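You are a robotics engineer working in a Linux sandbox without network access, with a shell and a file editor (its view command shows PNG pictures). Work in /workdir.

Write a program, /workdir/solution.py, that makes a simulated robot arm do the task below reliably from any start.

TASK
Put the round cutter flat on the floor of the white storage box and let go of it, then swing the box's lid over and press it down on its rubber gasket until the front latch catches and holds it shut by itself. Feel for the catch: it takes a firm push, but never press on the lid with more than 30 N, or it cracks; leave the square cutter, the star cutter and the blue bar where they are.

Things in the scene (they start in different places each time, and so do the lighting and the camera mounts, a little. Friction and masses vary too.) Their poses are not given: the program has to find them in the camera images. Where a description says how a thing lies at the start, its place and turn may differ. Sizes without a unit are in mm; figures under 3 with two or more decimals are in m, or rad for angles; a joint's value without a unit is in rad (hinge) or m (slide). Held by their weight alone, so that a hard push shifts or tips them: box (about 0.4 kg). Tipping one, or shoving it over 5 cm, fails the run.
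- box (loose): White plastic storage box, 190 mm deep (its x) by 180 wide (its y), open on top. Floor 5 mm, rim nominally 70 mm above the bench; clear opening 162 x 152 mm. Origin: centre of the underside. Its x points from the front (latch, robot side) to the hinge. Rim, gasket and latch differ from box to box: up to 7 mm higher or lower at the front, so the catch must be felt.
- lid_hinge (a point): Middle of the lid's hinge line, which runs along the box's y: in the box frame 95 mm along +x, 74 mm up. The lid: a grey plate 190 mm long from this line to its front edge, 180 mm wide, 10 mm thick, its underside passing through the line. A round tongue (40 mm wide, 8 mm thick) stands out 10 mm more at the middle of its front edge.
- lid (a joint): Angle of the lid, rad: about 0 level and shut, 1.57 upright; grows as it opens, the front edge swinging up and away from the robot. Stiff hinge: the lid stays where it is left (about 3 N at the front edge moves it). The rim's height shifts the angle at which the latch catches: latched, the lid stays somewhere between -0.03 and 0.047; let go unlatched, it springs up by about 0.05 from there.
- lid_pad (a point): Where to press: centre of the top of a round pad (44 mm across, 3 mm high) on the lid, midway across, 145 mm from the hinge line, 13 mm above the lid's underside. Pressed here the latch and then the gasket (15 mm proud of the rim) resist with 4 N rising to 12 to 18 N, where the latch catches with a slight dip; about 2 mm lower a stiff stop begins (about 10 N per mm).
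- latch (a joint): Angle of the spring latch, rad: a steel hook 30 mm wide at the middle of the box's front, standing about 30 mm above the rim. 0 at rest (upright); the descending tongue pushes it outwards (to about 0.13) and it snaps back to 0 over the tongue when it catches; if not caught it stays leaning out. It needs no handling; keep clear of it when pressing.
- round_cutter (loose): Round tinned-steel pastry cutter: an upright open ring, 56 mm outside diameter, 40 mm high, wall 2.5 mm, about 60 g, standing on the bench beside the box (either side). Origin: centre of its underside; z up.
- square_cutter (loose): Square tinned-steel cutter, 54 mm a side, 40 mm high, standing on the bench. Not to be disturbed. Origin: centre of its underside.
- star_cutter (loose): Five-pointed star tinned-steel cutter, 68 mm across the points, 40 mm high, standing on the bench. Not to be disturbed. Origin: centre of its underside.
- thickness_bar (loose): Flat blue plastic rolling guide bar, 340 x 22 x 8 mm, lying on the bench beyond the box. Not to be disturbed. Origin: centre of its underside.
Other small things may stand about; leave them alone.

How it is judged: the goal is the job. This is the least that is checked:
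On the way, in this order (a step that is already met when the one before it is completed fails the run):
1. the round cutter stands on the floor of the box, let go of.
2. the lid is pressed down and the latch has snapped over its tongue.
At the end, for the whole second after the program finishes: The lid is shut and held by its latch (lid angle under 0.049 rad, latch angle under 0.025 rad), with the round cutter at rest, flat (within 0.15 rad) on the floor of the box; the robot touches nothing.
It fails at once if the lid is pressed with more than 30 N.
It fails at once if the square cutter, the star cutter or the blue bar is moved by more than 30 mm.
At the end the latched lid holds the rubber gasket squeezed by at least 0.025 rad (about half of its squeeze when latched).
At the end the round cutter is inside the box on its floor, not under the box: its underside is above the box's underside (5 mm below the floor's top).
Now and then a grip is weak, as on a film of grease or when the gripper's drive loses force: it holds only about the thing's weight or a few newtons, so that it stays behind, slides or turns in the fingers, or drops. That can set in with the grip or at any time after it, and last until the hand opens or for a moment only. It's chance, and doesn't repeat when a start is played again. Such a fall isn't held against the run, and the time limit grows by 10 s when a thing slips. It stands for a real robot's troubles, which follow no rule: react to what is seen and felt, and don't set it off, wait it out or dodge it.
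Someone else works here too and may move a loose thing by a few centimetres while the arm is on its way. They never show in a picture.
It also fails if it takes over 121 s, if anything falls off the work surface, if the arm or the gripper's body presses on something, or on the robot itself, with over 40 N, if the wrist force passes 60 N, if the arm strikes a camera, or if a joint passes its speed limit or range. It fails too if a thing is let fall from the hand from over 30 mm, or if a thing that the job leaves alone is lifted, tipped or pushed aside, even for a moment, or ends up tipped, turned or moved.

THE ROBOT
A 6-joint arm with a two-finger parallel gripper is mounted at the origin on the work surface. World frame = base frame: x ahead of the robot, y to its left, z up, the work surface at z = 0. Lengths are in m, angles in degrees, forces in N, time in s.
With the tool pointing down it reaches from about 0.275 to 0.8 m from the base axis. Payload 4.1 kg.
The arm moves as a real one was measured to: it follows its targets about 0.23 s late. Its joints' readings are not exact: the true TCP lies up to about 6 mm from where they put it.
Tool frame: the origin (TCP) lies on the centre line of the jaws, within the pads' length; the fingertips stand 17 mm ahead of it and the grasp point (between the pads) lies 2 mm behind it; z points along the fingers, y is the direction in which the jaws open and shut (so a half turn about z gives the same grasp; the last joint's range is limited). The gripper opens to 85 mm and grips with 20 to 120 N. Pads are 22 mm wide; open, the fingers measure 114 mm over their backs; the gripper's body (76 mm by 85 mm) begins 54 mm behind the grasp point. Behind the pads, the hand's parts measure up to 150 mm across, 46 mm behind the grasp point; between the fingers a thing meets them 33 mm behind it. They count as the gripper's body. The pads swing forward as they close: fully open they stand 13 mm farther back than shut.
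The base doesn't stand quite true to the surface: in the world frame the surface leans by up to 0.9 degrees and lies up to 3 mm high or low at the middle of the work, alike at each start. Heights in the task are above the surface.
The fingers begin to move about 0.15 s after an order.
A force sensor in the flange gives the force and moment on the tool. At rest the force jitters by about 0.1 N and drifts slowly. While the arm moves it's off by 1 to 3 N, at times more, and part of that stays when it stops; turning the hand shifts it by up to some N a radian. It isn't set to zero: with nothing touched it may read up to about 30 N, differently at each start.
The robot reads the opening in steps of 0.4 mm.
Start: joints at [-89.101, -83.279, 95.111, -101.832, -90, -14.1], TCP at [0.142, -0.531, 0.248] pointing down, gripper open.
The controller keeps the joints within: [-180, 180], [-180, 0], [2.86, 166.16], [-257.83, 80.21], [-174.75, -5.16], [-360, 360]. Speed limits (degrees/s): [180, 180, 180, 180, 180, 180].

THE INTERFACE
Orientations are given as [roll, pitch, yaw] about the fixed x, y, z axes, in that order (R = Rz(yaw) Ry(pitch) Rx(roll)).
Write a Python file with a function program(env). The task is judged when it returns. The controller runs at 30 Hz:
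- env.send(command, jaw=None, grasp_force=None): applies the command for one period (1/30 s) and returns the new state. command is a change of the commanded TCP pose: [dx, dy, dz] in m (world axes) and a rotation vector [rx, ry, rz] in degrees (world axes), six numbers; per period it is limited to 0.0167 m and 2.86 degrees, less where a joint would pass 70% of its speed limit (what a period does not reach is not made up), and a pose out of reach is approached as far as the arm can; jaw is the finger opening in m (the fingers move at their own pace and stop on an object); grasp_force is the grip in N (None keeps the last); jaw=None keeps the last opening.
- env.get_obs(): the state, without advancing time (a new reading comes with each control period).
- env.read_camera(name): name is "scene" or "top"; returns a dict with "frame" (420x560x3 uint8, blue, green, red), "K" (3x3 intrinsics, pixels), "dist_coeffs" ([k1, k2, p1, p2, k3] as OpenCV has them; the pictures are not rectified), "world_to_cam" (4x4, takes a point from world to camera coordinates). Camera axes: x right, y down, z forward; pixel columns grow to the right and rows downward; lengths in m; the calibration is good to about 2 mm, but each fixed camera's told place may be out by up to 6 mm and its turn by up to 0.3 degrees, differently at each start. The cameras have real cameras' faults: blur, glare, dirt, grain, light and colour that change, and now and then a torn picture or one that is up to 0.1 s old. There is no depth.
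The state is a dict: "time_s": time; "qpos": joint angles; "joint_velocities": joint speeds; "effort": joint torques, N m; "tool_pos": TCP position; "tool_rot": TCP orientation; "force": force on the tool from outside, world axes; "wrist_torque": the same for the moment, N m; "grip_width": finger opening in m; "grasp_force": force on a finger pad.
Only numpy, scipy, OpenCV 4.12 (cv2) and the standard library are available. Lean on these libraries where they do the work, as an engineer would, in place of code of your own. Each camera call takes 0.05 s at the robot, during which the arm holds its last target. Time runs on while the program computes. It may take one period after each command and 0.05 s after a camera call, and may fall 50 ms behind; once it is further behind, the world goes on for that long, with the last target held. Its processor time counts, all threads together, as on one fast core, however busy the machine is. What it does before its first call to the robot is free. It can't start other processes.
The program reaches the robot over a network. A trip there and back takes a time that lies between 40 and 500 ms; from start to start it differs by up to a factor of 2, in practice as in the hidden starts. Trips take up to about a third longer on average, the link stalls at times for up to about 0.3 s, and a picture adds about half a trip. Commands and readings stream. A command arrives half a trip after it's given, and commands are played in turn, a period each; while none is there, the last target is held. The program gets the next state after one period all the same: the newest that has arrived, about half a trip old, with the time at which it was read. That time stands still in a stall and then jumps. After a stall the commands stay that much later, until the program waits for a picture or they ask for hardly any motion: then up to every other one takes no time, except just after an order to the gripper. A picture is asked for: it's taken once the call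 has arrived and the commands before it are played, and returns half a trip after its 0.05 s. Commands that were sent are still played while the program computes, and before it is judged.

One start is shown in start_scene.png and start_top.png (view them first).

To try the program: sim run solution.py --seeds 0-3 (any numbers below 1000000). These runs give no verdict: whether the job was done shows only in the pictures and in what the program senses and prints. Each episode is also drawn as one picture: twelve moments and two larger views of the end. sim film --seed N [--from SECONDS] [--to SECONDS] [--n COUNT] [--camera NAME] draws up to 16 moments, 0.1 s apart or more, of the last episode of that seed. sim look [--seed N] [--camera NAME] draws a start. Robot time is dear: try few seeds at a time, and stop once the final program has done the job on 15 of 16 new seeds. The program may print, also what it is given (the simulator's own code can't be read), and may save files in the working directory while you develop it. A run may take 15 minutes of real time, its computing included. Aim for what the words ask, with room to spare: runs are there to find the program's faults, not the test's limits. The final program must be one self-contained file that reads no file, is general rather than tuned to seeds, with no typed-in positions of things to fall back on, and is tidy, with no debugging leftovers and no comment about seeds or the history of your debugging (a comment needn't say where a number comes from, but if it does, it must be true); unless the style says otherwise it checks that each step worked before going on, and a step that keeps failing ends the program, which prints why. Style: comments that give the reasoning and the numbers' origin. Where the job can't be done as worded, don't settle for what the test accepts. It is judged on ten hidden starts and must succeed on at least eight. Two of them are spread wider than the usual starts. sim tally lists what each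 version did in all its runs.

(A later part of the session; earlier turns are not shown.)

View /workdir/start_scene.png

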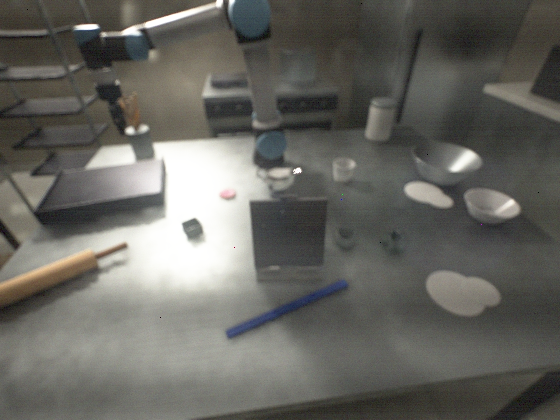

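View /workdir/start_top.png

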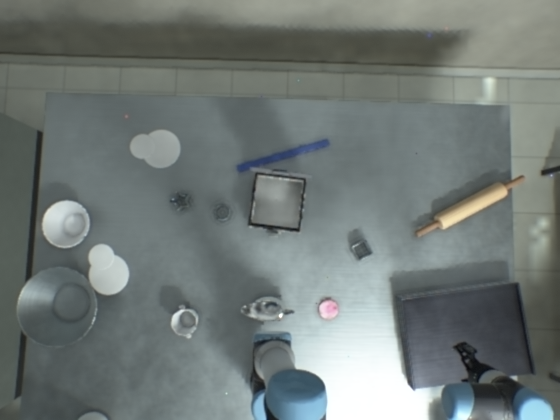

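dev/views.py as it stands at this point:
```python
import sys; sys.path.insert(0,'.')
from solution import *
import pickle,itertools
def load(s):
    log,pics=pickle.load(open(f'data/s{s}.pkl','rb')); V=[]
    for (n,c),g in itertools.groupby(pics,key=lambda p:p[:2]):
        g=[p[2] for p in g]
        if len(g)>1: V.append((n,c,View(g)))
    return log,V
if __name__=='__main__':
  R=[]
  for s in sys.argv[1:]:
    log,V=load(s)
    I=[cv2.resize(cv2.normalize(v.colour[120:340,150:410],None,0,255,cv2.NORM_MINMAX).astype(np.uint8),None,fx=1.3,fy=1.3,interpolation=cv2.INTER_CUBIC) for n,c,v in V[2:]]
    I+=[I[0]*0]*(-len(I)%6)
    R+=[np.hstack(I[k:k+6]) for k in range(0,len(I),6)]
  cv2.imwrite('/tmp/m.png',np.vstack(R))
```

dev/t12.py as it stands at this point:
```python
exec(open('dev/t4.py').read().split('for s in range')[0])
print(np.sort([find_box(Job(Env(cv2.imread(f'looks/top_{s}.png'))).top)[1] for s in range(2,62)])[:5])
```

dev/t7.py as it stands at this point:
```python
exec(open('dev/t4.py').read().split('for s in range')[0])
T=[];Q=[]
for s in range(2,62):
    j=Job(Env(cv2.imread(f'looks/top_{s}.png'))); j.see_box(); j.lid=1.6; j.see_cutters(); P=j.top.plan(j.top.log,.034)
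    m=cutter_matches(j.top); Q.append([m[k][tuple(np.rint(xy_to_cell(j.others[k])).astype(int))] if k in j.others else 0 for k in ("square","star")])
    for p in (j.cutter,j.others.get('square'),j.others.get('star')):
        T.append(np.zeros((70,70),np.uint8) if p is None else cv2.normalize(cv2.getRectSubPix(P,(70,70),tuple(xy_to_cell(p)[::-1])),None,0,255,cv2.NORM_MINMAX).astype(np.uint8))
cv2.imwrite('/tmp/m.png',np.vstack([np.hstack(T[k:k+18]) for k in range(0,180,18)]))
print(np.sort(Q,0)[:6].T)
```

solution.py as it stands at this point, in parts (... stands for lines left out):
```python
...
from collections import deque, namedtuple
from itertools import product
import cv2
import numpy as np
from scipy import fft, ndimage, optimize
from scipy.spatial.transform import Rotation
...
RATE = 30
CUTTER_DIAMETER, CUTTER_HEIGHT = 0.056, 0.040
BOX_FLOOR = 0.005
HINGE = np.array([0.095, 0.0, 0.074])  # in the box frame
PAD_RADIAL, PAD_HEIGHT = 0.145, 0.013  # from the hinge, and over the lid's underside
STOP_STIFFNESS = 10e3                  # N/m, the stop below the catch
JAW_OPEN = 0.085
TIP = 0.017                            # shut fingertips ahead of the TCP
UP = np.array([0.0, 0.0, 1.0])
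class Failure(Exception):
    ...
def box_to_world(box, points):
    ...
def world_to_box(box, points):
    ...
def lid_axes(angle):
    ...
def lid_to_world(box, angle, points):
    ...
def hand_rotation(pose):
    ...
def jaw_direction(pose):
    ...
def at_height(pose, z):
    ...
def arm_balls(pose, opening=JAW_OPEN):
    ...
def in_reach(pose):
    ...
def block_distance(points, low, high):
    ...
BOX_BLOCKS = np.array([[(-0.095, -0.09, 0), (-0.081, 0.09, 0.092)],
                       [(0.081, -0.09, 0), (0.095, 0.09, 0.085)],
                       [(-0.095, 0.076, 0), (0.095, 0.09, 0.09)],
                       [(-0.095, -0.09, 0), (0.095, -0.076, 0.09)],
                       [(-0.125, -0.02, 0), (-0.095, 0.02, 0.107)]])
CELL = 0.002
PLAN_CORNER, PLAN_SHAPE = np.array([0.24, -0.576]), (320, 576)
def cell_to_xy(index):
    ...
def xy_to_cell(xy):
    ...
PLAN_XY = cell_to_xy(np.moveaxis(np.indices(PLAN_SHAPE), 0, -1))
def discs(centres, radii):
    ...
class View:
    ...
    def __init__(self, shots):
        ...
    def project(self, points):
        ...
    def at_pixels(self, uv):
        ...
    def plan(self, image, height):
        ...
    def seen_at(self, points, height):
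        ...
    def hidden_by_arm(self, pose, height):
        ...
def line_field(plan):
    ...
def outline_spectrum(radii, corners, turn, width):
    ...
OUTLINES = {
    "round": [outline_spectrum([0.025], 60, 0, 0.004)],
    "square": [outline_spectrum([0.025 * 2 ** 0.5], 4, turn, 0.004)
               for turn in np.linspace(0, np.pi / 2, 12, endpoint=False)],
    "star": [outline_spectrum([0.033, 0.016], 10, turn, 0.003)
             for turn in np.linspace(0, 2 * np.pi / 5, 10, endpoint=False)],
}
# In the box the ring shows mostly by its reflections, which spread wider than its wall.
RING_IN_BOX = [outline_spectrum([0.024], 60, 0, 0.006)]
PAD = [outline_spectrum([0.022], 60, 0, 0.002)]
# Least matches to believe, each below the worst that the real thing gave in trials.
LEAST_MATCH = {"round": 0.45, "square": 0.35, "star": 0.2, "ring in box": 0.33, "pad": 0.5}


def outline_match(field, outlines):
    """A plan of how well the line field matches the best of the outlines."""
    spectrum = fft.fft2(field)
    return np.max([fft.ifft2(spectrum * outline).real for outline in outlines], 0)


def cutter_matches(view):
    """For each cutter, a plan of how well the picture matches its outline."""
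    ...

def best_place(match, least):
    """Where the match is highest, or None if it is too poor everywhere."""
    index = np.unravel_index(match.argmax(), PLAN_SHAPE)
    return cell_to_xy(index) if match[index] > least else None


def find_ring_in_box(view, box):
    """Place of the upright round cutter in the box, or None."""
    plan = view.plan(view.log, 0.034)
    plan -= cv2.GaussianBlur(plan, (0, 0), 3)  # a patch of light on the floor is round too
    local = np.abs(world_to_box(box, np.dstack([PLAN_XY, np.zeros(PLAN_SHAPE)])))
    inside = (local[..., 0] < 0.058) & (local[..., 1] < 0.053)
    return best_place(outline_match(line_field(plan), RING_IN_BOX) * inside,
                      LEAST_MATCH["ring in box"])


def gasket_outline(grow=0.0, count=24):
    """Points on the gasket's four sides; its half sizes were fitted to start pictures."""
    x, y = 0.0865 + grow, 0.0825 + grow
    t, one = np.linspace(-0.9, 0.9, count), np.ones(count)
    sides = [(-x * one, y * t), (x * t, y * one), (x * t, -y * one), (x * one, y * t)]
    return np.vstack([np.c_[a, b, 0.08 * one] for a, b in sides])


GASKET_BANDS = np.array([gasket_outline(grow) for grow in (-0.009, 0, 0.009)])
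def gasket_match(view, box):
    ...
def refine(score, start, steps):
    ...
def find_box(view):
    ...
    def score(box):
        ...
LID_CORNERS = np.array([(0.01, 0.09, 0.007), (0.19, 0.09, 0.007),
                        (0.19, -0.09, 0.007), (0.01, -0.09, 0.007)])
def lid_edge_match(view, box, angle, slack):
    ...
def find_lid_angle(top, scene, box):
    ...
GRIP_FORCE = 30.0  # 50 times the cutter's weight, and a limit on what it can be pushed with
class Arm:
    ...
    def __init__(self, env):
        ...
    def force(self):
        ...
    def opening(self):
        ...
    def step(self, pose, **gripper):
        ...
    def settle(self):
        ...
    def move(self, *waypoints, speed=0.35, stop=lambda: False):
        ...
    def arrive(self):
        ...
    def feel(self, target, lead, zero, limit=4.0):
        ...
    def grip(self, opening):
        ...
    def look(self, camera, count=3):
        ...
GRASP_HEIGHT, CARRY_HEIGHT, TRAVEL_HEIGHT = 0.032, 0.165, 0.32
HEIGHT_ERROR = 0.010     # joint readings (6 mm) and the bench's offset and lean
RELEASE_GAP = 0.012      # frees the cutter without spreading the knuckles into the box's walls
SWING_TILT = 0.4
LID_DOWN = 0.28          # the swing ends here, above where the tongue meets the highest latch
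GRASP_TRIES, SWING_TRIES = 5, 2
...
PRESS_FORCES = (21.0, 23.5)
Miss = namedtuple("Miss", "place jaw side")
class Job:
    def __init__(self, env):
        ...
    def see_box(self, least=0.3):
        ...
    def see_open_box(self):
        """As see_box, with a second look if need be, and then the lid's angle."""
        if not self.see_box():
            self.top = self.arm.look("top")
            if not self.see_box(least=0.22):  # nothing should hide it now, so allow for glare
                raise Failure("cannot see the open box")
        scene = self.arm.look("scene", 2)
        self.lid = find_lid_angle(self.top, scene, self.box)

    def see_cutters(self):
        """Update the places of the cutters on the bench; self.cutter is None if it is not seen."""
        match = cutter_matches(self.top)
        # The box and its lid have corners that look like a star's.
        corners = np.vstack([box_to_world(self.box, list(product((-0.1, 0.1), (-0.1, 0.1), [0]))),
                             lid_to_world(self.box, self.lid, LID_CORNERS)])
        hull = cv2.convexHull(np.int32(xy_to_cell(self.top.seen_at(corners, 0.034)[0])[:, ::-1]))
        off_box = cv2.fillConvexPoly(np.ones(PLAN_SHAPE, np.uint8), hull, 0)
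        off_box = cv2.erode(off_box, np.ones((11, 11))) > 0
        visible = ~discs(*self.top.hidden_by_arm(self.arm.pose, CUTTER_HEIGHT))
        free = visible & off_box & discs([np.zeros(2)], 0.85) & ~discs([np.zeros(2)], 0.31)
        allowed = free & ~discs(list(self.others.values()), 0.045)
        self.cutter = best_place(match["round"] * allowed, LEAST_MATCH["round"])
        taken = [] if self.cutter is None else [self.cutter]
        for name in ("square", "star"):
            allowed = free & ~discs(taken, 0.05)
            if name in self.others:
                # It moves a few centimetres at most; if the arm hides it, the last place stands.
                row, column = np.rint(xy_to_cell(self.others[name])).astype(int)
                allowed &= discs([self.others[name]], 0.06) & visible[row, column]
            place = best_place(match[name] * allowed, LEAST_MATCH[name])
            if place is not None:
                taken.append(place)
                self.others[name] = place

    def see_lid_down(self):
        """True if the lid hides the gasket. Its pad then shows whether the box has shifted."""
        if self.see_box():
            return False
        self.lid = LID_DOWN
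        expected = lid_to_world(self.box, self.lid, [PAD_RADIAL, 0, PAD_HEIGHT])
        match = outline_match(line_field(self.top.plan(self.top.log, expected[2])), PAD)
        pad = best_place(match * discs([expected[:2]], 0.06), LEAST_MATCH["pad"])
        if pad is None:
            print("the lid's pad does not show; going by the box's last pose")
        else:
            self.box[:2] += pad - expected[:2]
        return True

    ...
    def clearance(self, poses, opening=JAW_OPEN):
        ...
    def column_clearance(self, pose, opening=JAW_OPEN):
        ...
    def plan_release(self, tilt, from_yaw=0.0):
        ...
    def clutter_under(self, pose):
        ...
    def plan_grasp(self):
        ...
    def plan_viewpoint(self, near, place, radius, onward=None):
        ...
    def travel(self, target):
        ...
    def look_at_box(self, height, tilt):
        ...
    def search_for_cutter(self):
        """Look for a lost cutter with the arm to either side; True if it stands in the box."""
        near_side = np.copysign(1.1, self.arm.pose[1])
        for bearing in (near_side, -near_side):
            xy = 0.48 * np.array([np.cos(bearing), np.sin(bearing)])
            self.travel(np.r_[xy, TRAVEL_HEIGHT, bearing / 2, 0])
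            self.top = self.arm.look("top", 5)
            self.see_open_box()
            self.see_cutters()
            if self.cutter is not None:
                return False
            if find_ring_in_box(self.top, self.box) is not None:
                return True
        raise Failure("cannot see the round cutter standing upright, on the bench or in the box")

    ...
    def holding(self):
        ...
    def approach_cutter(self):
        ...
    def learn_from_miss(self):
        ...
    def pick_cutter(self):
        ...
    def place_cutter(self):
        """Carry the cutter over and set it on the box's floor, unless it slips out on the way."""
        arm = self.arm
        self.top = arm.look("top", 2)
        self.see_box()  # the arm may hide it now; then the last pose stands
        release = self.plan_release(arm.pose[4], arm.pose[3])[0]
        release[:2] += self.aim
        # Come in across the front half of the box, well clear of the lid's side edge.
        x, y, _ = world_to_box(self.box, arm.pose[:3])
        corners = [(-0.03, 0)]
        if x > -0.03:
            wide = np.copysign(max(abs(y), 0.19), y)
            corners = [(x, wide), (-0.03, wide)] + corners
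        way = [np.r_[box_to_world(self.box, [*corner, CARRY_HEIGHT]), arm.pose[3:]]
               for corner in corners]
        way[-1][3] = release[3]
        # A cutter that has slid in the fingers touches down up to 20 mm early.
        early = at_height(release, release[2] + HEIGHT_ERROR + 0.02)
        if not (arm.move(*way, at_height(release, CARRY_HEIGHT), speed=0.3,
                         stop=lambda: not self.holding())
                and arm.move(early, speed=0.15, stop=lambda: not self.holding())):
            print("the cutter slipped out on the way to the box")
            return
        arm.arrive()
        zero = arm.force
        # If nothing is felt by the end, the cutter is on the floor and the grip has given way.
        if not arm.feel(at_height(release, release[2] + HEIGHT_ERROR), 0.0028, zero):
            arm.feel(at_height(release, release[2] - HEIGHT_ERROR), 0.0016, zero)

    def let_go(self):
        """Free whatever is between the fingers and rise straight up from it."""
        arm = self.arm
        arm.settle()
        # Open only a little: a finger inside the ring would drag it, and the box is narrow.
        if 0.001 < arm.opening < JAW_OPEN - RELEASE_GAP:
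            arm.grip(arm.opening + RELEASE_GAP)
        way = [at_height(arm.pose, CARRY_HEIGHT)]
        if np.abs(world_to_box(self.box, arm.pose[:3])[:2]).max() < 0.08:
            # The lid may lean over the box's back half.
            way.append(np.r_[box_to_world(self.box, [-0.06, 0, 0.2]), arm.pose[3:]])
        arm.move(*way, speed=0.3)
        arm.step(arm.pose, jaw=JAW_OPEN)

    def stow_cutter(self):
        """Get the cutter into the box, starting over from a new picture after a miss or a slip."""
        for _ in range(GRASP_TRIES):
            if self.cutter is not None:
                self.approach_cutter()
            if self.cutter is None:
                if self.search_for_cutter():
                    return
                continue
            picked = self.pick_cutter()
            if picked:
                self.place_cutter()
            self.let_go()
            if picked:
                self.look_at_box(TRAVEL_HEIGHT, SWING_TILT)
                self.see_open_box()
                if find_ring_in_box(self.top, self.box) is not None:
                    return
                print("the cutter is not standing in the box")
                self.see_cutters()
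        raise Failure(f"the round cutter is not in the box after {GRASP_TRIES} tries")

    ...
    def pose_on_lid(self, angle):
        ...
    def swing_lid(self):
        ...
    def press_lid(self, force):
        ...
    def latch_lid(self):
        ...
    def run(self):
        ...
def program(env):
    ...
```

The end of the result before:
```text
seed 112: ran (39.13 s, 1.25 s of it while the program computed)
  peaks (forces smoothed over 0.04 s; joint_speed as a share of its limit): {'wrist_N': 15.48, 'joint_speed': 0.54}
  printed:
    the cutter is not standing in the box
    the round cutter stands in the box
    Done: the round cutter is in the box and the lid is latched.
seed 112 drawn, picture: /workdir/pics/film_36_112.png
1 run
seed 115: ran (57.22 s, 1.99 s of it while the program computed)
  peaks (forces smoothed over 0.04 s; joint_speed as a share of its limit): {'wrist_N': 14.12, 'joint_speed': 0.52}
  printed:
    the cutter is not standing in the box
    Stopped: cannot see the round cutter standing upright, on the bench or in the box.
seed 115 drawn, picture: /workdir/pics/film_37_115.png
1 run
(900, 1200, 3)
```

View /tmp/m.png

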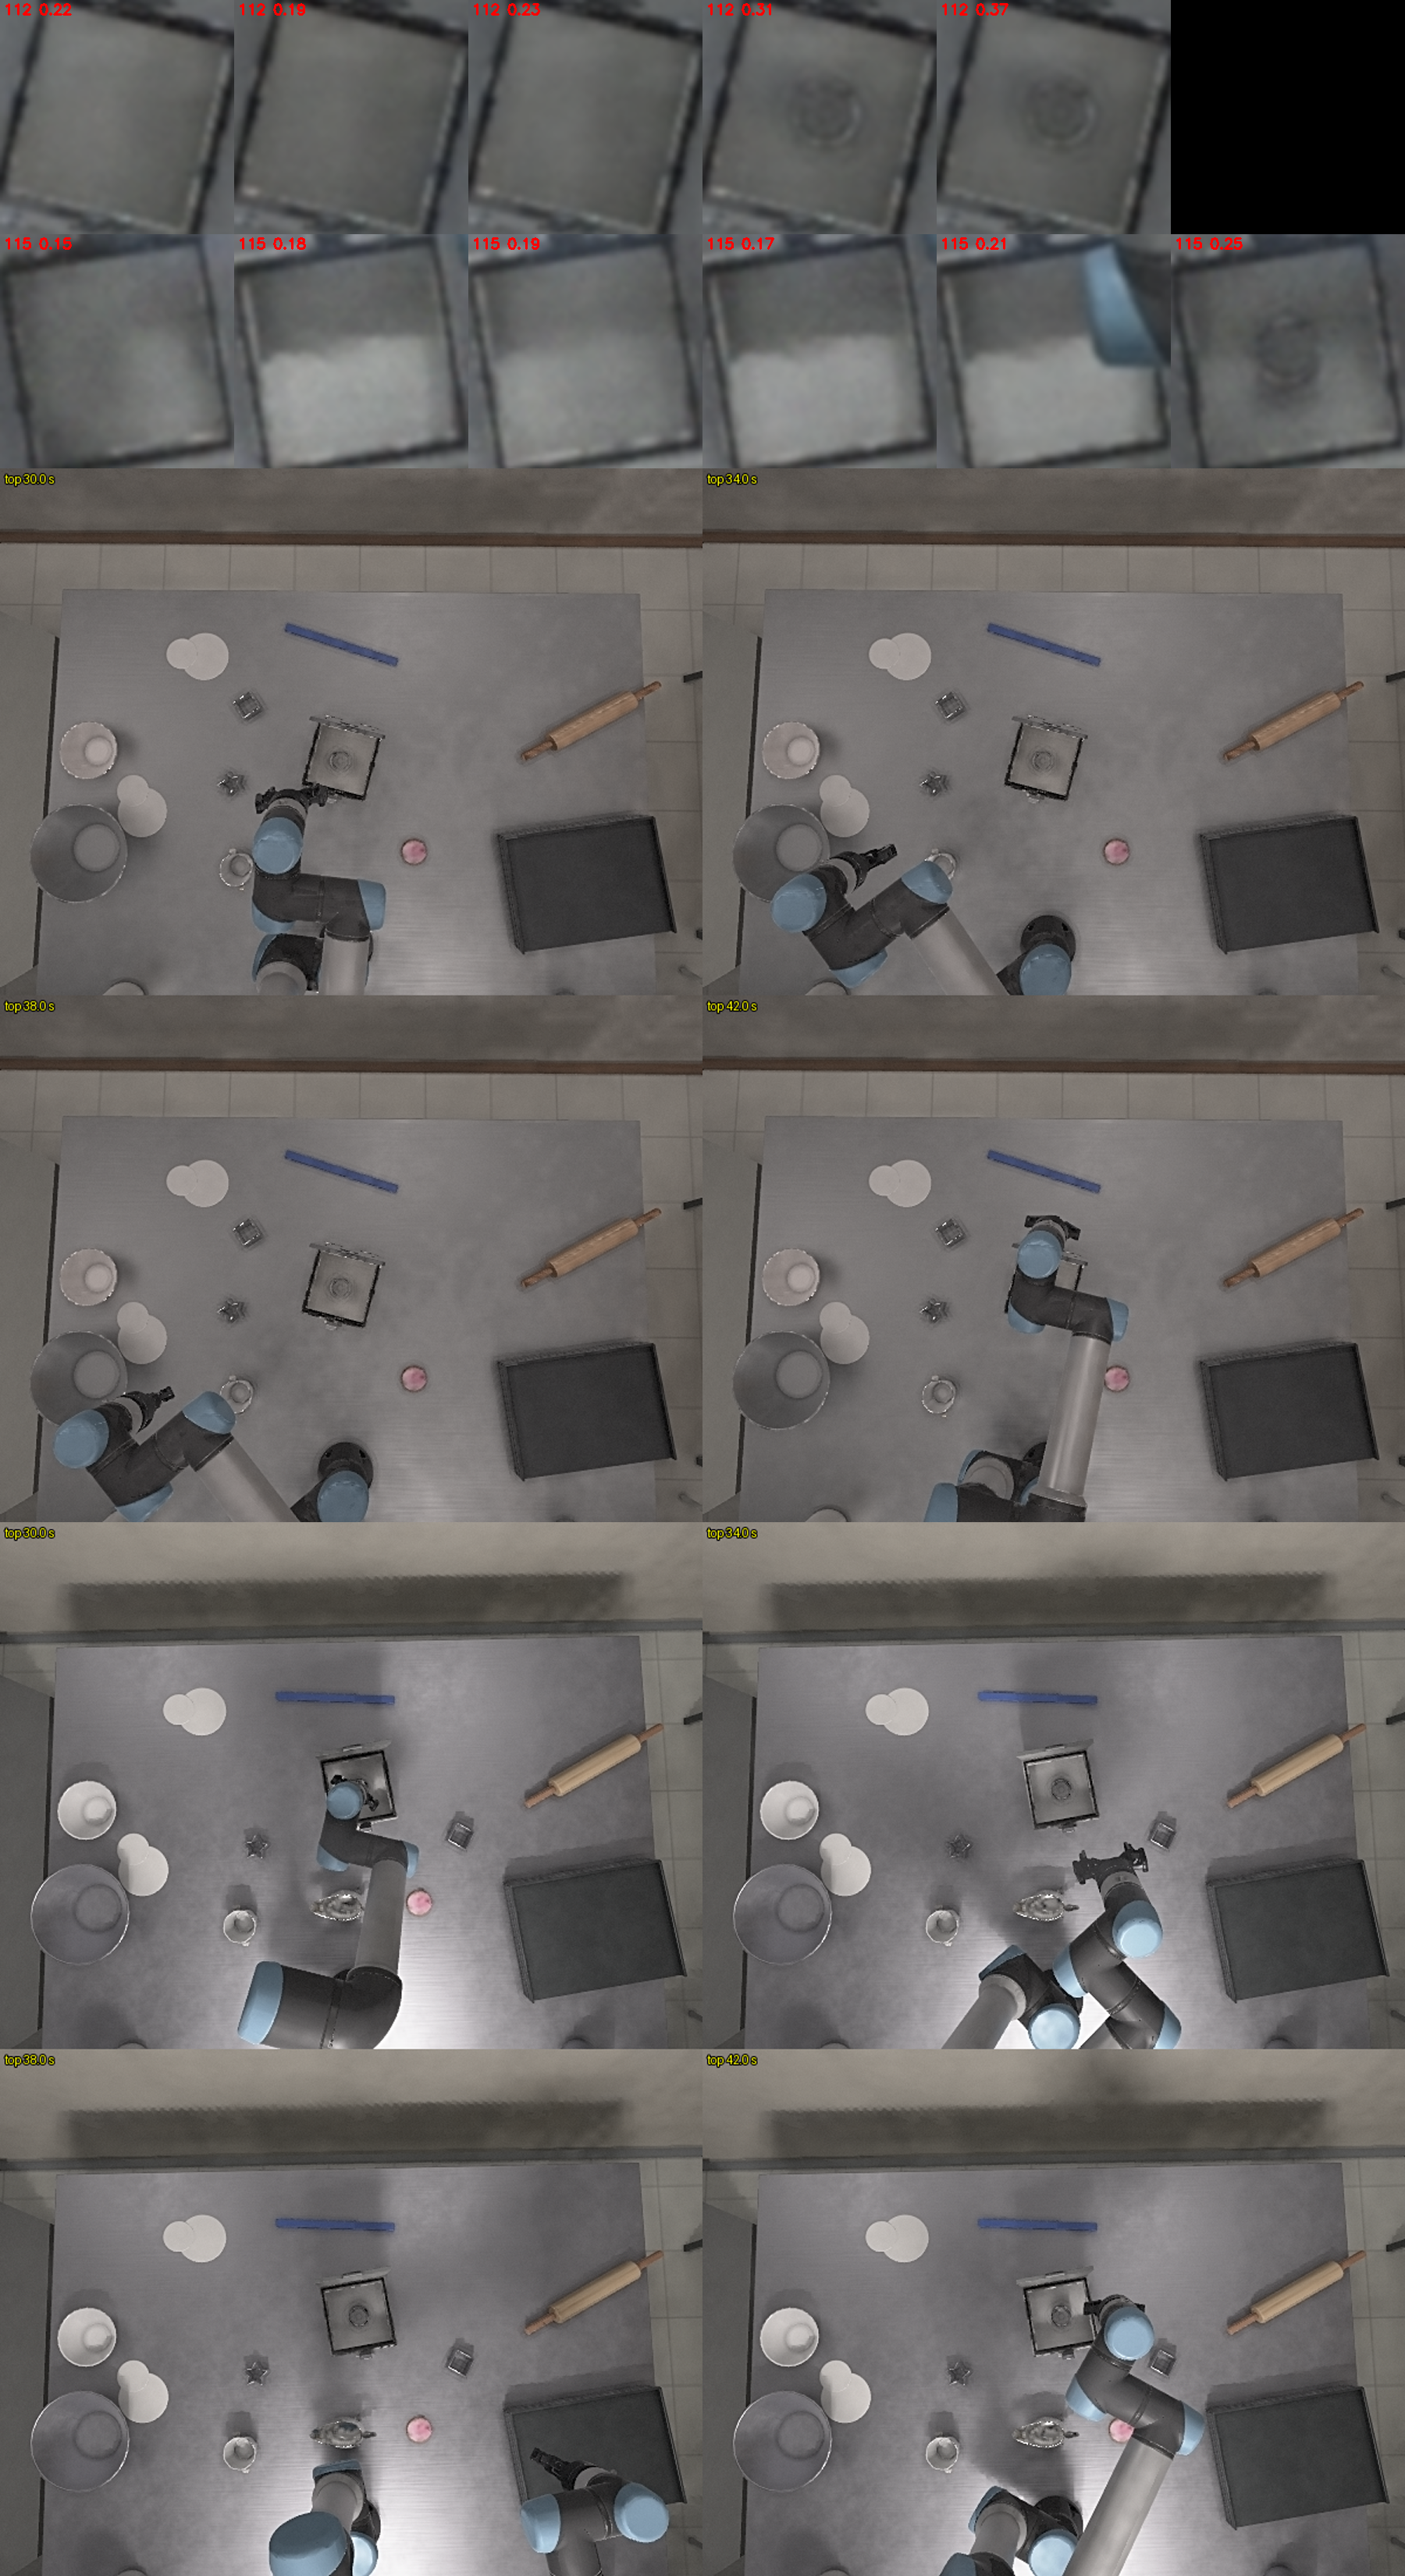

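```bash
cd /workdir; cat > dev/t14.py <<'E'
from views import *
import glob
caps=[pickle.load(open(f,'rb')) for f in sorted(glob.glob('data/cap*'))]
def masks(box):
    l=np.abs(world_to_box(box,np.dstack([PLAN_XY,np.zeros(PLAN_SHAPE)])))
    return (l[...,0]<.058)&(l[...,1]<.053),(l[...,0]<.028)&(l[...,1]<.022),(np.maximum(l[...,0],l[...,1])>.12)&~discs([np.zeros(2)],.31)&discs([np.zeros(2)],.85)
pos=[];neg=[];lying=[];bench=[];pads=[]
for s in (0,1,3,4,12,6,9,21,23,25,34,109,112,115,16,17):
    log,V=load(s); box,_=find_box(V[0][2]); M=masks(box)
    g=[i for i,(c,k,o) in enumerate(log) if k.get('jaw')==0]
    rel=[i for i,(c,k,o) in enumerate(log) if k.get('jaw') is not None and k['jaw']>.058 and i>g[0]][0]
    for n,c,v in V:
        if c!='top': continue
        v.P=v.plan(v.log,.034); v.s=s
        if n<g[0]: neg.append((v,M)); bench.append((v,M,log[g[0]][2]['tool_pos'][:2] if n else best_place(cutter_matches(v)['round']*M[2],0)))
        elif n>rel and find_box(v)[1]>.3: (lying if s in(16,17) else pos).append((v,M))
        if s==115 and n<g[0]:
            m=cutter_matches(v); print('115',n,{k:(round(float((x*M[2]).max()),2),best_place(x*M[2],0)) for k,x in m.items()},'box',find_box(v)[1])
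for s in range(2,62):
    v=View([dict(caps[0]['top'][0],frame=cv2.imread(f'looks/top_{s}.png'))]); v.P=v.plan(v.log,.034); v.s=s; M=masks(find_box(v)[0]); neg.append((v,M)); bench.append((v,M,best_place(cutter_matches(v)['round']*M[2],0)))
def lf(plan,sg,hp=0,floor=4):
    if hp: plan=plan-cv2.GaussianBlur(plan,(0,0),hp)
    smooth = cv2.GaussianBlur(plan, (0, 0), sg)
    dx, dy, dxx, dyy, dxy = (cv2.Sobel(smooth, cv2.CV_32F, j, i) for i, j in ((1, 0), (0, 1), (2, 0), (0, 2), (1, 1)))
    field = ((dx + 1j * dy) / 8) ** 2 + (dxx - dyy + 2j * dxy) * (dxx + dyy) / 4*sg**2
    e = np.abs(field)
    return field / (e + floor * np.median(e) + .15 * cv2.GaussianBlur(e, (0, 0), 6))
print([v.s for v,M in pos])
for sg,hp,fl in [(1,3,4),(1.5,3,4),(2,3,4),(1.5,3,2),(2,3,2),(1.5,5,2),(2,5,2)]:
    f=lambda L:np.array([[(m*M[0]).max(),(m*M[1]).max()] for v,M in L for m in [outline_match(lf(v.P,sg,hp,fl),RING_IN_BOX)]],float).round(2)
    p,n,l=f(pos),f(neg),f(lying)
    print(sg,hp,fl,'pos',np.sort(p[:,0])[:6],'neg',np.sort(n[:,0])[-4:],'neg mid',np.sort(n[:,1])[-4:],'lying',l[:,0])
for sg in (1,1.3,1.6,2):
    r=[]
    for v,M,p in bench:
        F=lf(v.P,sg); m=outline_match(F,OUTLINES['round']); sq=cv2.dilate(outline_match(F,OUTLINES['square']),np.ones((7,7))); d=discs([p],.012)
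        k=np.unravel_index((m*d).argmax(),m.shape)
        r.append((m[k],m[k]-sq[k],(m*(m>sq)*M[2]*~discs([p],.045)).max() if v.s not in () else 0,v.s))
    r=np.array(r); o=r[:,0].argsort()[:5]; print('bench',sg,r[o][:,[0,3]].round(2).tolist(),'rounder',np.sort(r[:,1])[:4].round(2),'false',np.sort(r[:,2])[-4:].round(2),'margin',np.sort(r[:,0]-r[:,2])[:3].round(2))
E
python3 dev/t14.py
```

```text
115 0 {'round': (0.66, array([0.636, 0.172])), 'square': (0.48, array([ 0.43 , -0.296])), 'star': (0.37, array([0.412, 0.258]))} box 0.5661683
115 135 {'round': (0.42, array([0.632, 0.168])), 'square': (0.56, array([ 0.434, -0.3  ])), 'star': (0.21, array([0.5  , 0.122]))} box 0.5862567
115 205 {'round': (0.48, array([0.634, 0.17 ])), 'square': (0.6, array([ 0.434, -0.3  ])), 'star': (0.35, array([0.412, 0.256]))} box 0.57390934
115 275 {'round': (0.46, array([0.634, 0.17 ])), 'square': (0.57, array([ 0.434, -0.3  ])), 'star': (0.21, array([0.382, 0.188]))} box 0.5876508
[0, 1, 3, 4, 12, 6, 9, 21, 23, 25, 34, 109, 112, 112, 115, 115, 115]
1 3 4 pos [0.25 0.28 0.31 0.32 0.37 0.4 ] neg [0.26 0.27 0.28 0.28] neg mid [0.18 0.18 0.18 0.19] lying [0.28 0.28 0.23 0.26 0.21 0.26]
1.5 3 4 pos [0.24 0.25 0.27 0.29 0.32 0.37] neg [0.27 0.27 0.27 0.27] neg mid [0.18 0.19 0.19 0.2 ] lying [0.29 0.29 0.23 0.27 0.22 0.3 ]
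2 3 4 pos [0.23 0.24 0.24 0.27 0.31 0.32] neg [0.26 0.27 0.27 0.28] neg mid [0.17 0.19 0.19 0.2 ] lying [0.29 0.3  0.22 0.28 0.23 0.32]
1.5 3 2 pos [0.25 0.28 0.3  0.3  0.36 0.38] neg [0.27 0.27 0.27 0.27] neg mid [0.18 0.2  0.21 0.21] lying [0.29 0.29 0.23 0.28 0.23 0.31]
2 3 2 pos [0.24 0.25 0.27 0.3  0.33 0.33] neg [0.27 0.27 0.28 0.28] neg mid [0.19 0.2  0.2  0.21] lying [0.3  0.3  0.23 0.28 0.23 0.32]
1.5 5 2 pos [0.25 0.29 0.3  0.32 0.36 0.38] neg [0.28 0.28 0.28 0.28] neg mid [0.18 0.2  0.2  0.2 ] lying [0.3  0.3  0.24 0.28 0.24 0.33]
2 5 2 pos [0.25 0.26 0.28 0.3  0.33 0.34] neg [0.28 0.29 0.29 0.29] neg mid [0.19 0.19 0.2  0.2 ] lying [0.29 0.29 0.25 0.29 0.24 0.34]
bench 1 [[0.42, 115.0], [0.46, 115.0], [0.48, 115.0], [0.51, 21.0], [0.53, 54.0]] rounder [0.04 0.09 0.09 0.1 ] false [0.52 0.52 0.54 0.54] margin [0.03 0.06 0.06]
bench 1.3 [[0.42, 115.0], [0.47, 21.0], [0.47, 115.0], [0.48, 115.0], [0.5, 54.0]] rounder [0.03 0.07 0.08 0.08] false [0.54 0.55 0.57 0.57] margin [-0.03 -0.01  0.03]
bench 1.6 [[0.42, 21.0], [0.42, 115.0], [0.47, 115.0], [0.48, 54.0], [0.48, 28.0]] rounder [0.02 0.04 0.05 0.06] false [0.57 0.58 0.6  0.61] margin [-0.15 -0.04 -0.01]
bench 2 [[0.36, 21.0], [0.41, 115.0], [0.43, 112.0], [0.44, 28.0], [0.45, 54.0]] rounder [0.   0.01 0.02 0.05] false [0.61 0.62 0.63 0.64] margin [-0.27 -0.1  -0.07]
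```

```bash
cd /workdir; python3 - <<'E'
s=open('solution.py').read()
def rep(a,b):
    global s
    assert s.count(a)==1,(s.count(a),a); s=s.replace(a,b)
def between(a,b,new):
    global s
    i=s.index(a); j=s.index(b,i); s=s[:i]+new+s[j:]
between("# Least matches to believe","\n\ndef outline_match",'''# Least matches to believe. The round cutter usually gives 0.55 to 0.8 and nothing else over 0.45,
# but in dim, grainy light it sinks to 0.4; so less will do where it is expected anyway.
LEAST_MATCH = {"round": 0.45, "round, expected": 0.33, "square": 0.35, "star": 0.2, "pad": 0.5}
''')
between("def find_ring_in_box","def gasket_outline",'''def ring_in_box(view, box, put_there=False):
    """True if the round cutter shows upright in the box.

    It gave matches from 0.25 up. Empty boxes gave up to 0.28 near the walls but only 0.19 in
    the middle, so a fainter match counts there if that is where the hand let go of it.
    """
    plan = view.plan(view.log, 0.034)
    plan -= cv2.GaussianBlur(plan, (0, 0), 3)  # a patch of light on the floor is round too
    match = outline_match(line_field(plan), RING_IN_BOX)
    local = np.abs(world_to_box(box, np.dstack([PLAN_XY, np.zeros(PLAN_SHAPE)])))[..., :2]
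    inside, middle = (local < (0.058, 0.053)).all(2), (local < (0.028, 0.022)).all(2)
    return match[inside].max() > 0.33 or (put_there and match[middle].max() > 0.22)


''')
rep('''    def see_cutters(self):
        """Update the places of the cutters on the bench; self.cutter is None if it is not seen."""
''','''    def see_cutters(self, expected=False):
        """Update the places of the cutters on the bench; self.cutter is None if it is not seen.

        `expected` masks the part of the plan where the round cutter ought to be.
        """
''')
rep('''        taken = [] if self.cutter is None''','''        if self.cutter is None:
            self.cutter = best_place(match["round"] * (allowed & expected),
                                     LEAST_MATCH["round, expected"])
        taken = [] if self.cutter is None''')
rep('''            allowed = free & ~discs(taken, 0.05)
''','''            allowed, least = free & ~discs(taken, 0.05), LEAST_MATCH[name]
''')
rep('''                # It moves a few centimetres at most; if the arm hides it, the last place stands.
''','''                # It moves a few centimetres at most; unless it shows well, the last place stands.
                least *= 1.3
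''')
rep("best_place(match[name] * allowed, LEAST_MATCH[name])","best_place(match[name] * allowed, least)")
rep("            if find_ring_in_box(self.top, self.box) is not None:\n                return True","            if ring_in_box(self.top, self.box):\n                return True")
rep('''        self.see_box()
        self.see_cutters()
''','''        self.see_box()
        self.see_cutters(expected=discs([self.cutter], 0.05))
''')
rep('''        self.see_open_box()
        self.see_cutters()
        self.stow_cutter()''','''        self.see_open_box()
        self.see_cutters(expected=True)
        self.stow_cutter()''')
rep('''"""Carry the cutter over and set it on the box's floor, unless it slips out on the way."""''','''"""Carry the cutter over and lower it; True if it was felt to stand flat on the floor."""''')
rep('''on the way to the box")
            return
''','''on the way to the box")
            return False
''')
between("        # If nothing is felt by the end","\n    def let_go",'''        if arm.feel(at_height(release, release[2] + HEIGHT_ERROR), 0.0028, zero):
            return False  # it has slid or turned in the fingers; the camera must tell which
        # If nothing is felt by the end, the grip has given way and let the floor push it up.
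        touched = arm.feel(at_height(release, release[2] - HEIGHT_ERROR), 0.0016, zero)
        return touched and self.holding()
''')
between("            if picked:\n                self.place_cutter()","        raise Failure(f\"the round cutter is not in",'''            felt_standing = picked and self.place_cutter()
            put_there = self.holding()
            self.let_go()
            if picked:
                self.look_at_box(TRAVEL_HEIGHT, SWING_TILT)
                self.see_open_box()
                # Steel in a white box can be all but invisible, so touch counts before sight.
                if felt_standing or ring_in_box(self.top, self.box, put_there):
                    return
                print("the cutter does not show standing in the box")
                self.see_cutters()
''')
rep('''            arm.grip(arm.opening + RELEASE_GAP)
''','''            gripped = arm.opening
            arm.grip(gripped + RELEASE_GAP)
            if arm.opening < gripped + RELEASE_GAP / 2:
                raise Failure("the fingers do not open")
''')
open('solution.py','w').write(s)
E
awk 'length>100{print FNR": "length}' solution.py; grep -n "DBG\|find_ring\|seed" solution.py
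python3 dev/t7.py; sim run solution.py --seeds 115
```

```text
[[0.38824877 0.4052893  0.41424352 0.418503   0.42439064 0.42787316]
 [0.23303068 0.23516609 0.24356236 0.25526288 0.2599184  0.27092692]]
seed 115: ran (66.82 s, 0.94 s of it while the program computed)
  peaks (forces smoothed over 0.04 s; joint_speed as a share of its limit): {'wrist_N': 22.39, 'joint_speed': 0.52}
  printed:
    the round cutter stands in the box
    the lid's pad does not show; going by the box's last pose
    pressed with 21 N, the lid stays down
    Done: the round cutter is in the box and the lid is latched.
seed 115 drawn, picture: /workdir/pics/film_38_115.png
1 run
```

```bash
cd /workdir; python3 - <<'E'
s=open('solution.py').read()
a='''# Least matches to believe. The round cutter usually gives 0.55 to 0.8 and nothing else over 0.45,
# but in dim, grainy light it sinks to 0.4; so less will do where it is expected anyway.
'''
assert a in s
s=s.replace(a,'''# Least matches to believe. The round cutter usually gives 0.55 to 0.8 and other things up to
# about 0.45, but in dim, grainy light it sinks to 0.42; so less will do where it is expected.
''')
open('solution.py','w').write(s)
E
sim run solution.py --seeds 200-207 | grep -v "stands in the box\|stays down\|drawn"
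```

```text
seed 200: ran (65.78 s, 1.64 s of it while the program computed)
  peaks (forces smoothed over 0.04 s; joint_speed as a share of its limit): {'wrist_N': 23.01, 'joint_speed': 0.46}
  printed:
    Done: the round cutter is in the box and the lid is latched.
seed 201: ran (71.91 s, 1.46 s of it while the program computed)
  peaks (forces smoothed over 0.04 s; joint_speed as a share of its limit): {'wrist_N': 21.88, 'joint_speed': 0.53}
  printed:
    Done: the round cutter is in the box and the lid is latched.
seed 202: ran (80.09 s, 1.48 s of it while the program computed)
  peaks (forces smoothed over 0.04 s; joint_speed as a share of its limit): {'wrist_N': 22.09, 'joint_speed': 0.37}
  printed:
    the lid's pad does not show; going by the box's last pose
    Done: the round cutter is in the box and the lid is latched.
seed 203: ran (74.43 s, 1.68 s of it while the program computed)
  peaks (forces smoothed over 0.04 s; joint_speed as a share of its limit): {'wrist_N': 22.71, 'joint_speed': 0.41}; upsets: ['round_cutter was moved 23 mm at 7.5 s']
  printed:
    Done: the round cutter is in the box and the lid is latched.
seed 204: ran (66.28 s, 1.39 s of it while the program computed)
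  peaks (forces smoothed over 0.04 s; joint_speed as a share of its limit): {'wrist_N': 20.8, 'joint_speed': 0.29}
  printed:
    Done: the round cutter is in the box and the lid is latched.
seed 205: ran (66.35 s, 1.97 s of it while the program computed)
  peaks (forces smoothed over 0.04 s; joint_speed as a share of its limit): {'wrist_N': 20.79, 'joint_speed': 0.41}; upsets: ['round_cutter was moved 21 mm at 6.5 s']
  printed:
    Done: the round cutter is in the box and the lid is latched.
seed 206: ran (80.0 s, 1.4 s of it while the program computed)
  peaks (forces smoothed over 0.04 s; joint_speed as a share of its limit): {'wrist_N': 21.82, 'joint_speed': 0.38}; upsets: ['round_cutter was moved 22 mm at 7.3 s']
  printed:
    Done: the round cutter is in the box and the lid is latched.
seed 207: ran (70.6 s, 1.48 s of it while the program computed)
  peaks (forces smoothed over 0.04 s; joint_speed as a share of its limit): {'wrist_N': 22.97, 'joint_speed': 0.45}; upsets: ['round_cutter was moved 16 mm at 6.6 s']
  printed:
    Done: the round cutter is in the box and the lid is latched.
8 run
```

```bash
cd /workdir; sim run solution.py --seeds 208-215 | grep -v "stands in the box\|stays down\|drawn"; sim tally | tail -2
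```

```text
seed 208: ran (74.24 s, 1.12 s of it while the program computed)
  peaks (forces smoothed over 0.04 s; joint_speed as a share of its limit): {'wrist_N': 21.85, 'joint_speed': 0.45}
  printed:
    Done: the round cutter is in the box and the lid is latched.
seed 209: ran (73.56 s, 1.32 s of it while the program computed)
  peaks (forces smoothed over 0.04 s; joint_speed as a share of its limit): {'wrist_N': 22.88, 'joint_speed': 0.28}
  printed:
    Done: the round cutter is in the box and the lid is latched.
seed 210: ran (73.26 s, 1.18 s of it while the program computed)
  peaks (forces smoothed over 0.04 s; joint_speed as a share of its limit): {'wrist_N': 21.35, 'joint_speed': 0.28}; upsets: ['round_cutter was moved 23 mm at 7.2 s']
  printed:
    Done: the round cutter is in the box and the lid is latched.
seed 211: ran (67.79 s, 1.22 s of it while the program computed)
  peaks (forces smoothed over 0.04 s; joint_speed as a share of its limit): {'wrist_N': 21.72, 'joint_speed': 0.33}; upsets: ['round_cutter was moved 22 mm at 6.2 s']
  printed:
    the lid's pad does not show; going by the box's last pose
    Done: the round cutter is in the box and the lid is latched.
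seed 212: ran (73.13 s, 1.36 s of it while the program computed)
  peaks (forces smoothed over 0.04 s; joint_speed as a share of its limit): {'wrist_N': 20.77, 'joint_speed': 0.45}
  printed:
    Done: the round cutter is in the box and the lid is latched.
seed 213: ran (68.01 s, 1.27 s of it while the program computed)
  peaks (forces smoothed over 0.04 s; joint_speed as a share of its limit): {'wrist_N': 22.63, 'joint_speed': 0.53}
  printed:
    Done: the round cutter is in the box and the lid is latched.
seed 214: ran (72.77 s, 0.99 s of it while the program computed)
  peaks (forces smoothed over 0.04 s; joint_speed as a share of its limit): {'wrist_N': 22.83, 'joint_speed': 0.5}; upsets: ['round_cutter was moved 24 mm at 6.6 s']
  printed:
    Done: the round cutter is in the box and the lid is latched.
seed 215: ran (73.97 s, 1.29 s of it while the program computed)
  peaks (forces smoothed over 0.04 s; joint_speed as a share of its limit): {'wrist_N': 21.92, 'joint_speed': 0.4}; upsets: ['round_cutter was moved 25 mm at 6.4 s']
  printed:
    Done: the round cutter is in the box and the lid is latched.
8 run
version 12, solution.py: 1 runs, on seeds 115; peak wrist force 22 N, highest fall 0 mm, largest shift of a thing to be left alone 0 mm
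version 13, solution.py as it stands: 16 runs, on seeds 200-215; peak wrist force 23 N, highest fall 0 mm, largest shift of a thing to be left alone 0 mm
```

```bash
cd /workdir; mkdir -p /tmp/ff; for s in $(seq 200 215); do p=$(sim film --seed $s --from 31 --to 40 --n 4 --camera top | awk '{print $2}'); cp $p /tmp/ff/$s.png; done
python3 - <<'E'
import cv2,glob,numpy as np
T=[]
for s in range(200,216):
    f=cv2.imread(f'/tmp/ff/{s}.png')
    C=[f[r*450:(r+1)*450,c*600:(c+1)*600][150:310,215:375] for r in (0,1) for c in (0,1)]
    def arm(c):
        c=c.astype(int); return ((c[...,0]-c[...,2])>30).sum()+(c.max(2)<45).sum()
    top=cv2.resize(min(C,key=arm),(280,280),interpolation=cv2.INTER_CUBIC)
    end=cv2.resize(cv2.imread(glob.glob(f'pics/film_*_{s}.png')[0])[675:,600:][170:340,200:410],(220,178))
    cv2.putText(top,str(s),(4,18),0,.6,(0,255,255),2)
    T.append(np.hstack([top,cv2.copyMakeBorder(end,51,51,0,0,cv2.BORDER_CONSTANT)]))
cv2.imwrite('/tmp/m.png',np.vstack([np.hstack(T[k:k+4]) for k in range(0,16,4)]))
E
grep -n "open(\|pickle\|DBG\|seed" solution.py; wc -l solution.py
```

View /tmp/m.png

```text
895 solution.py
```

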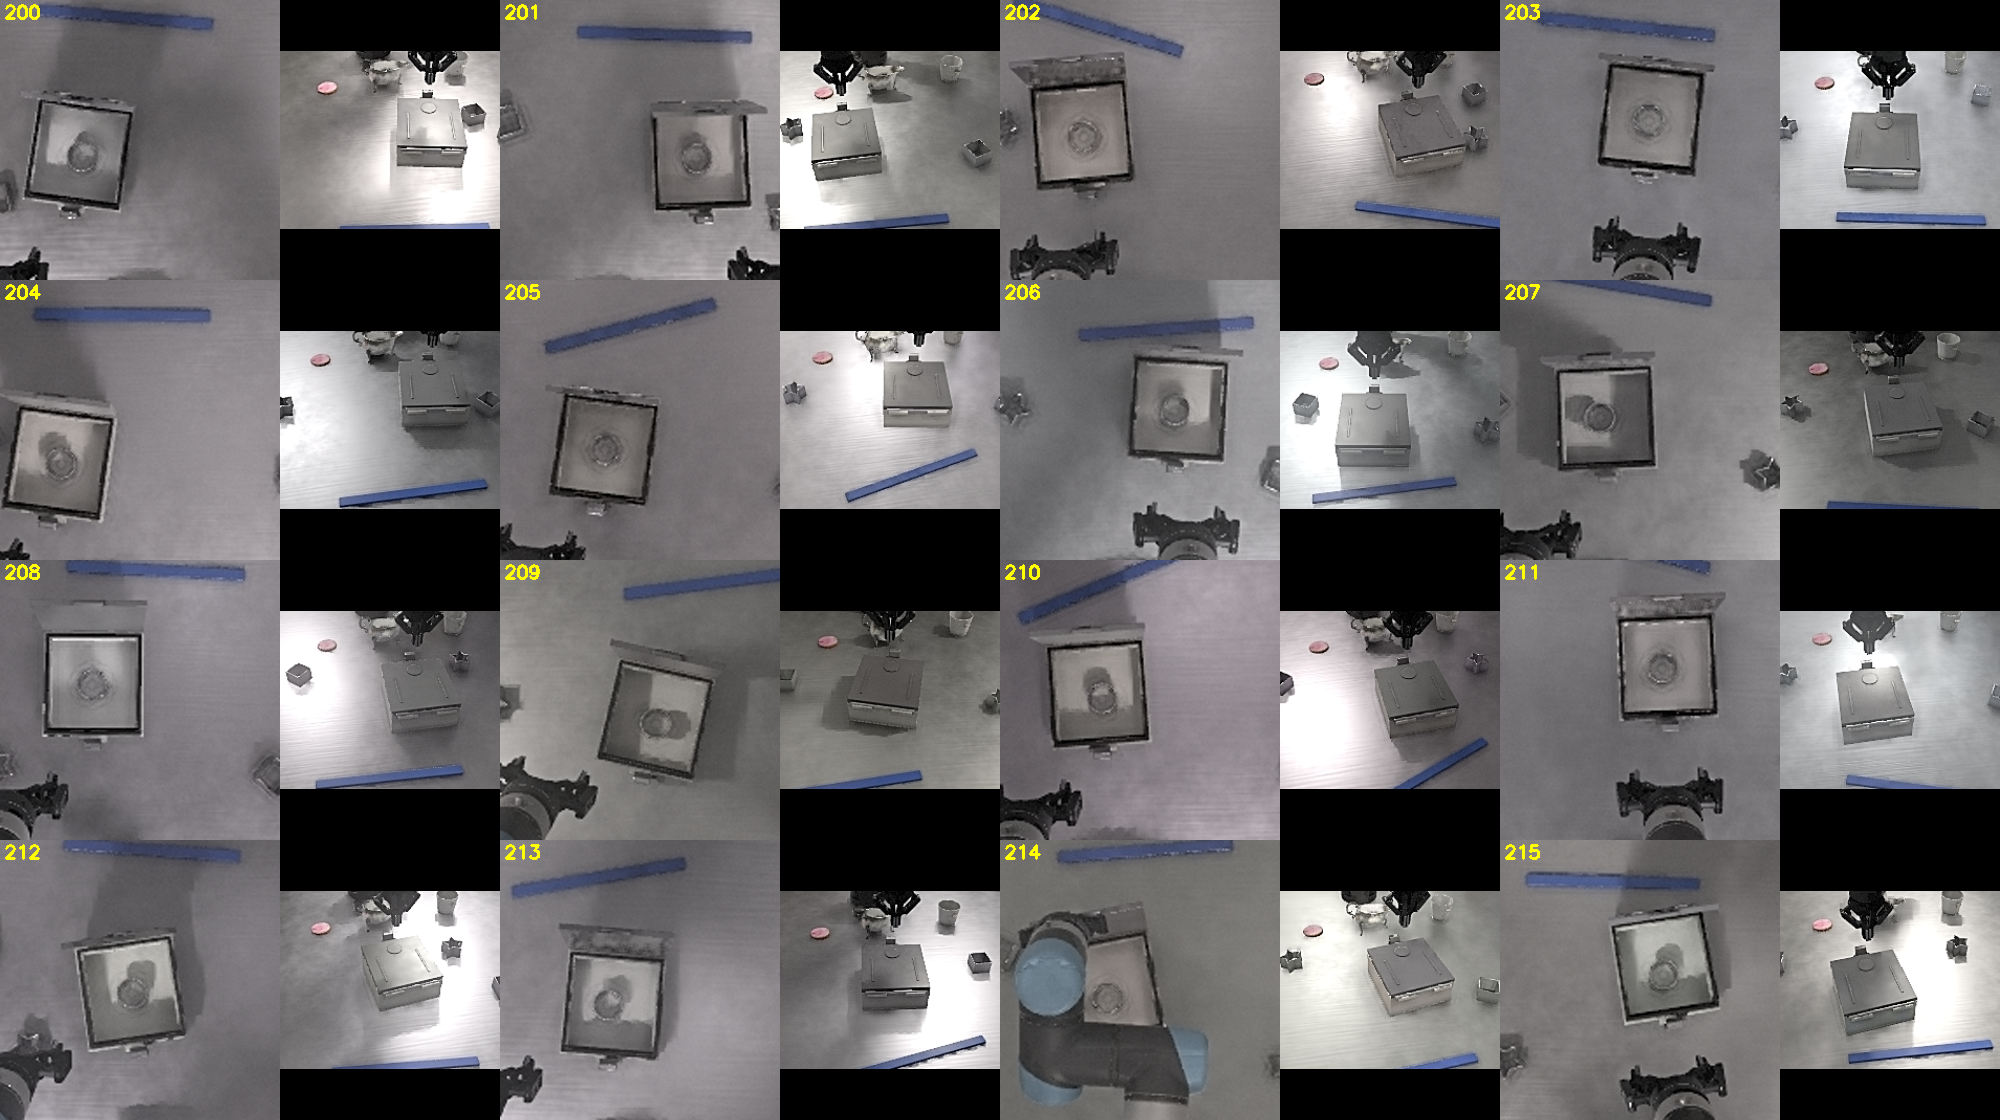

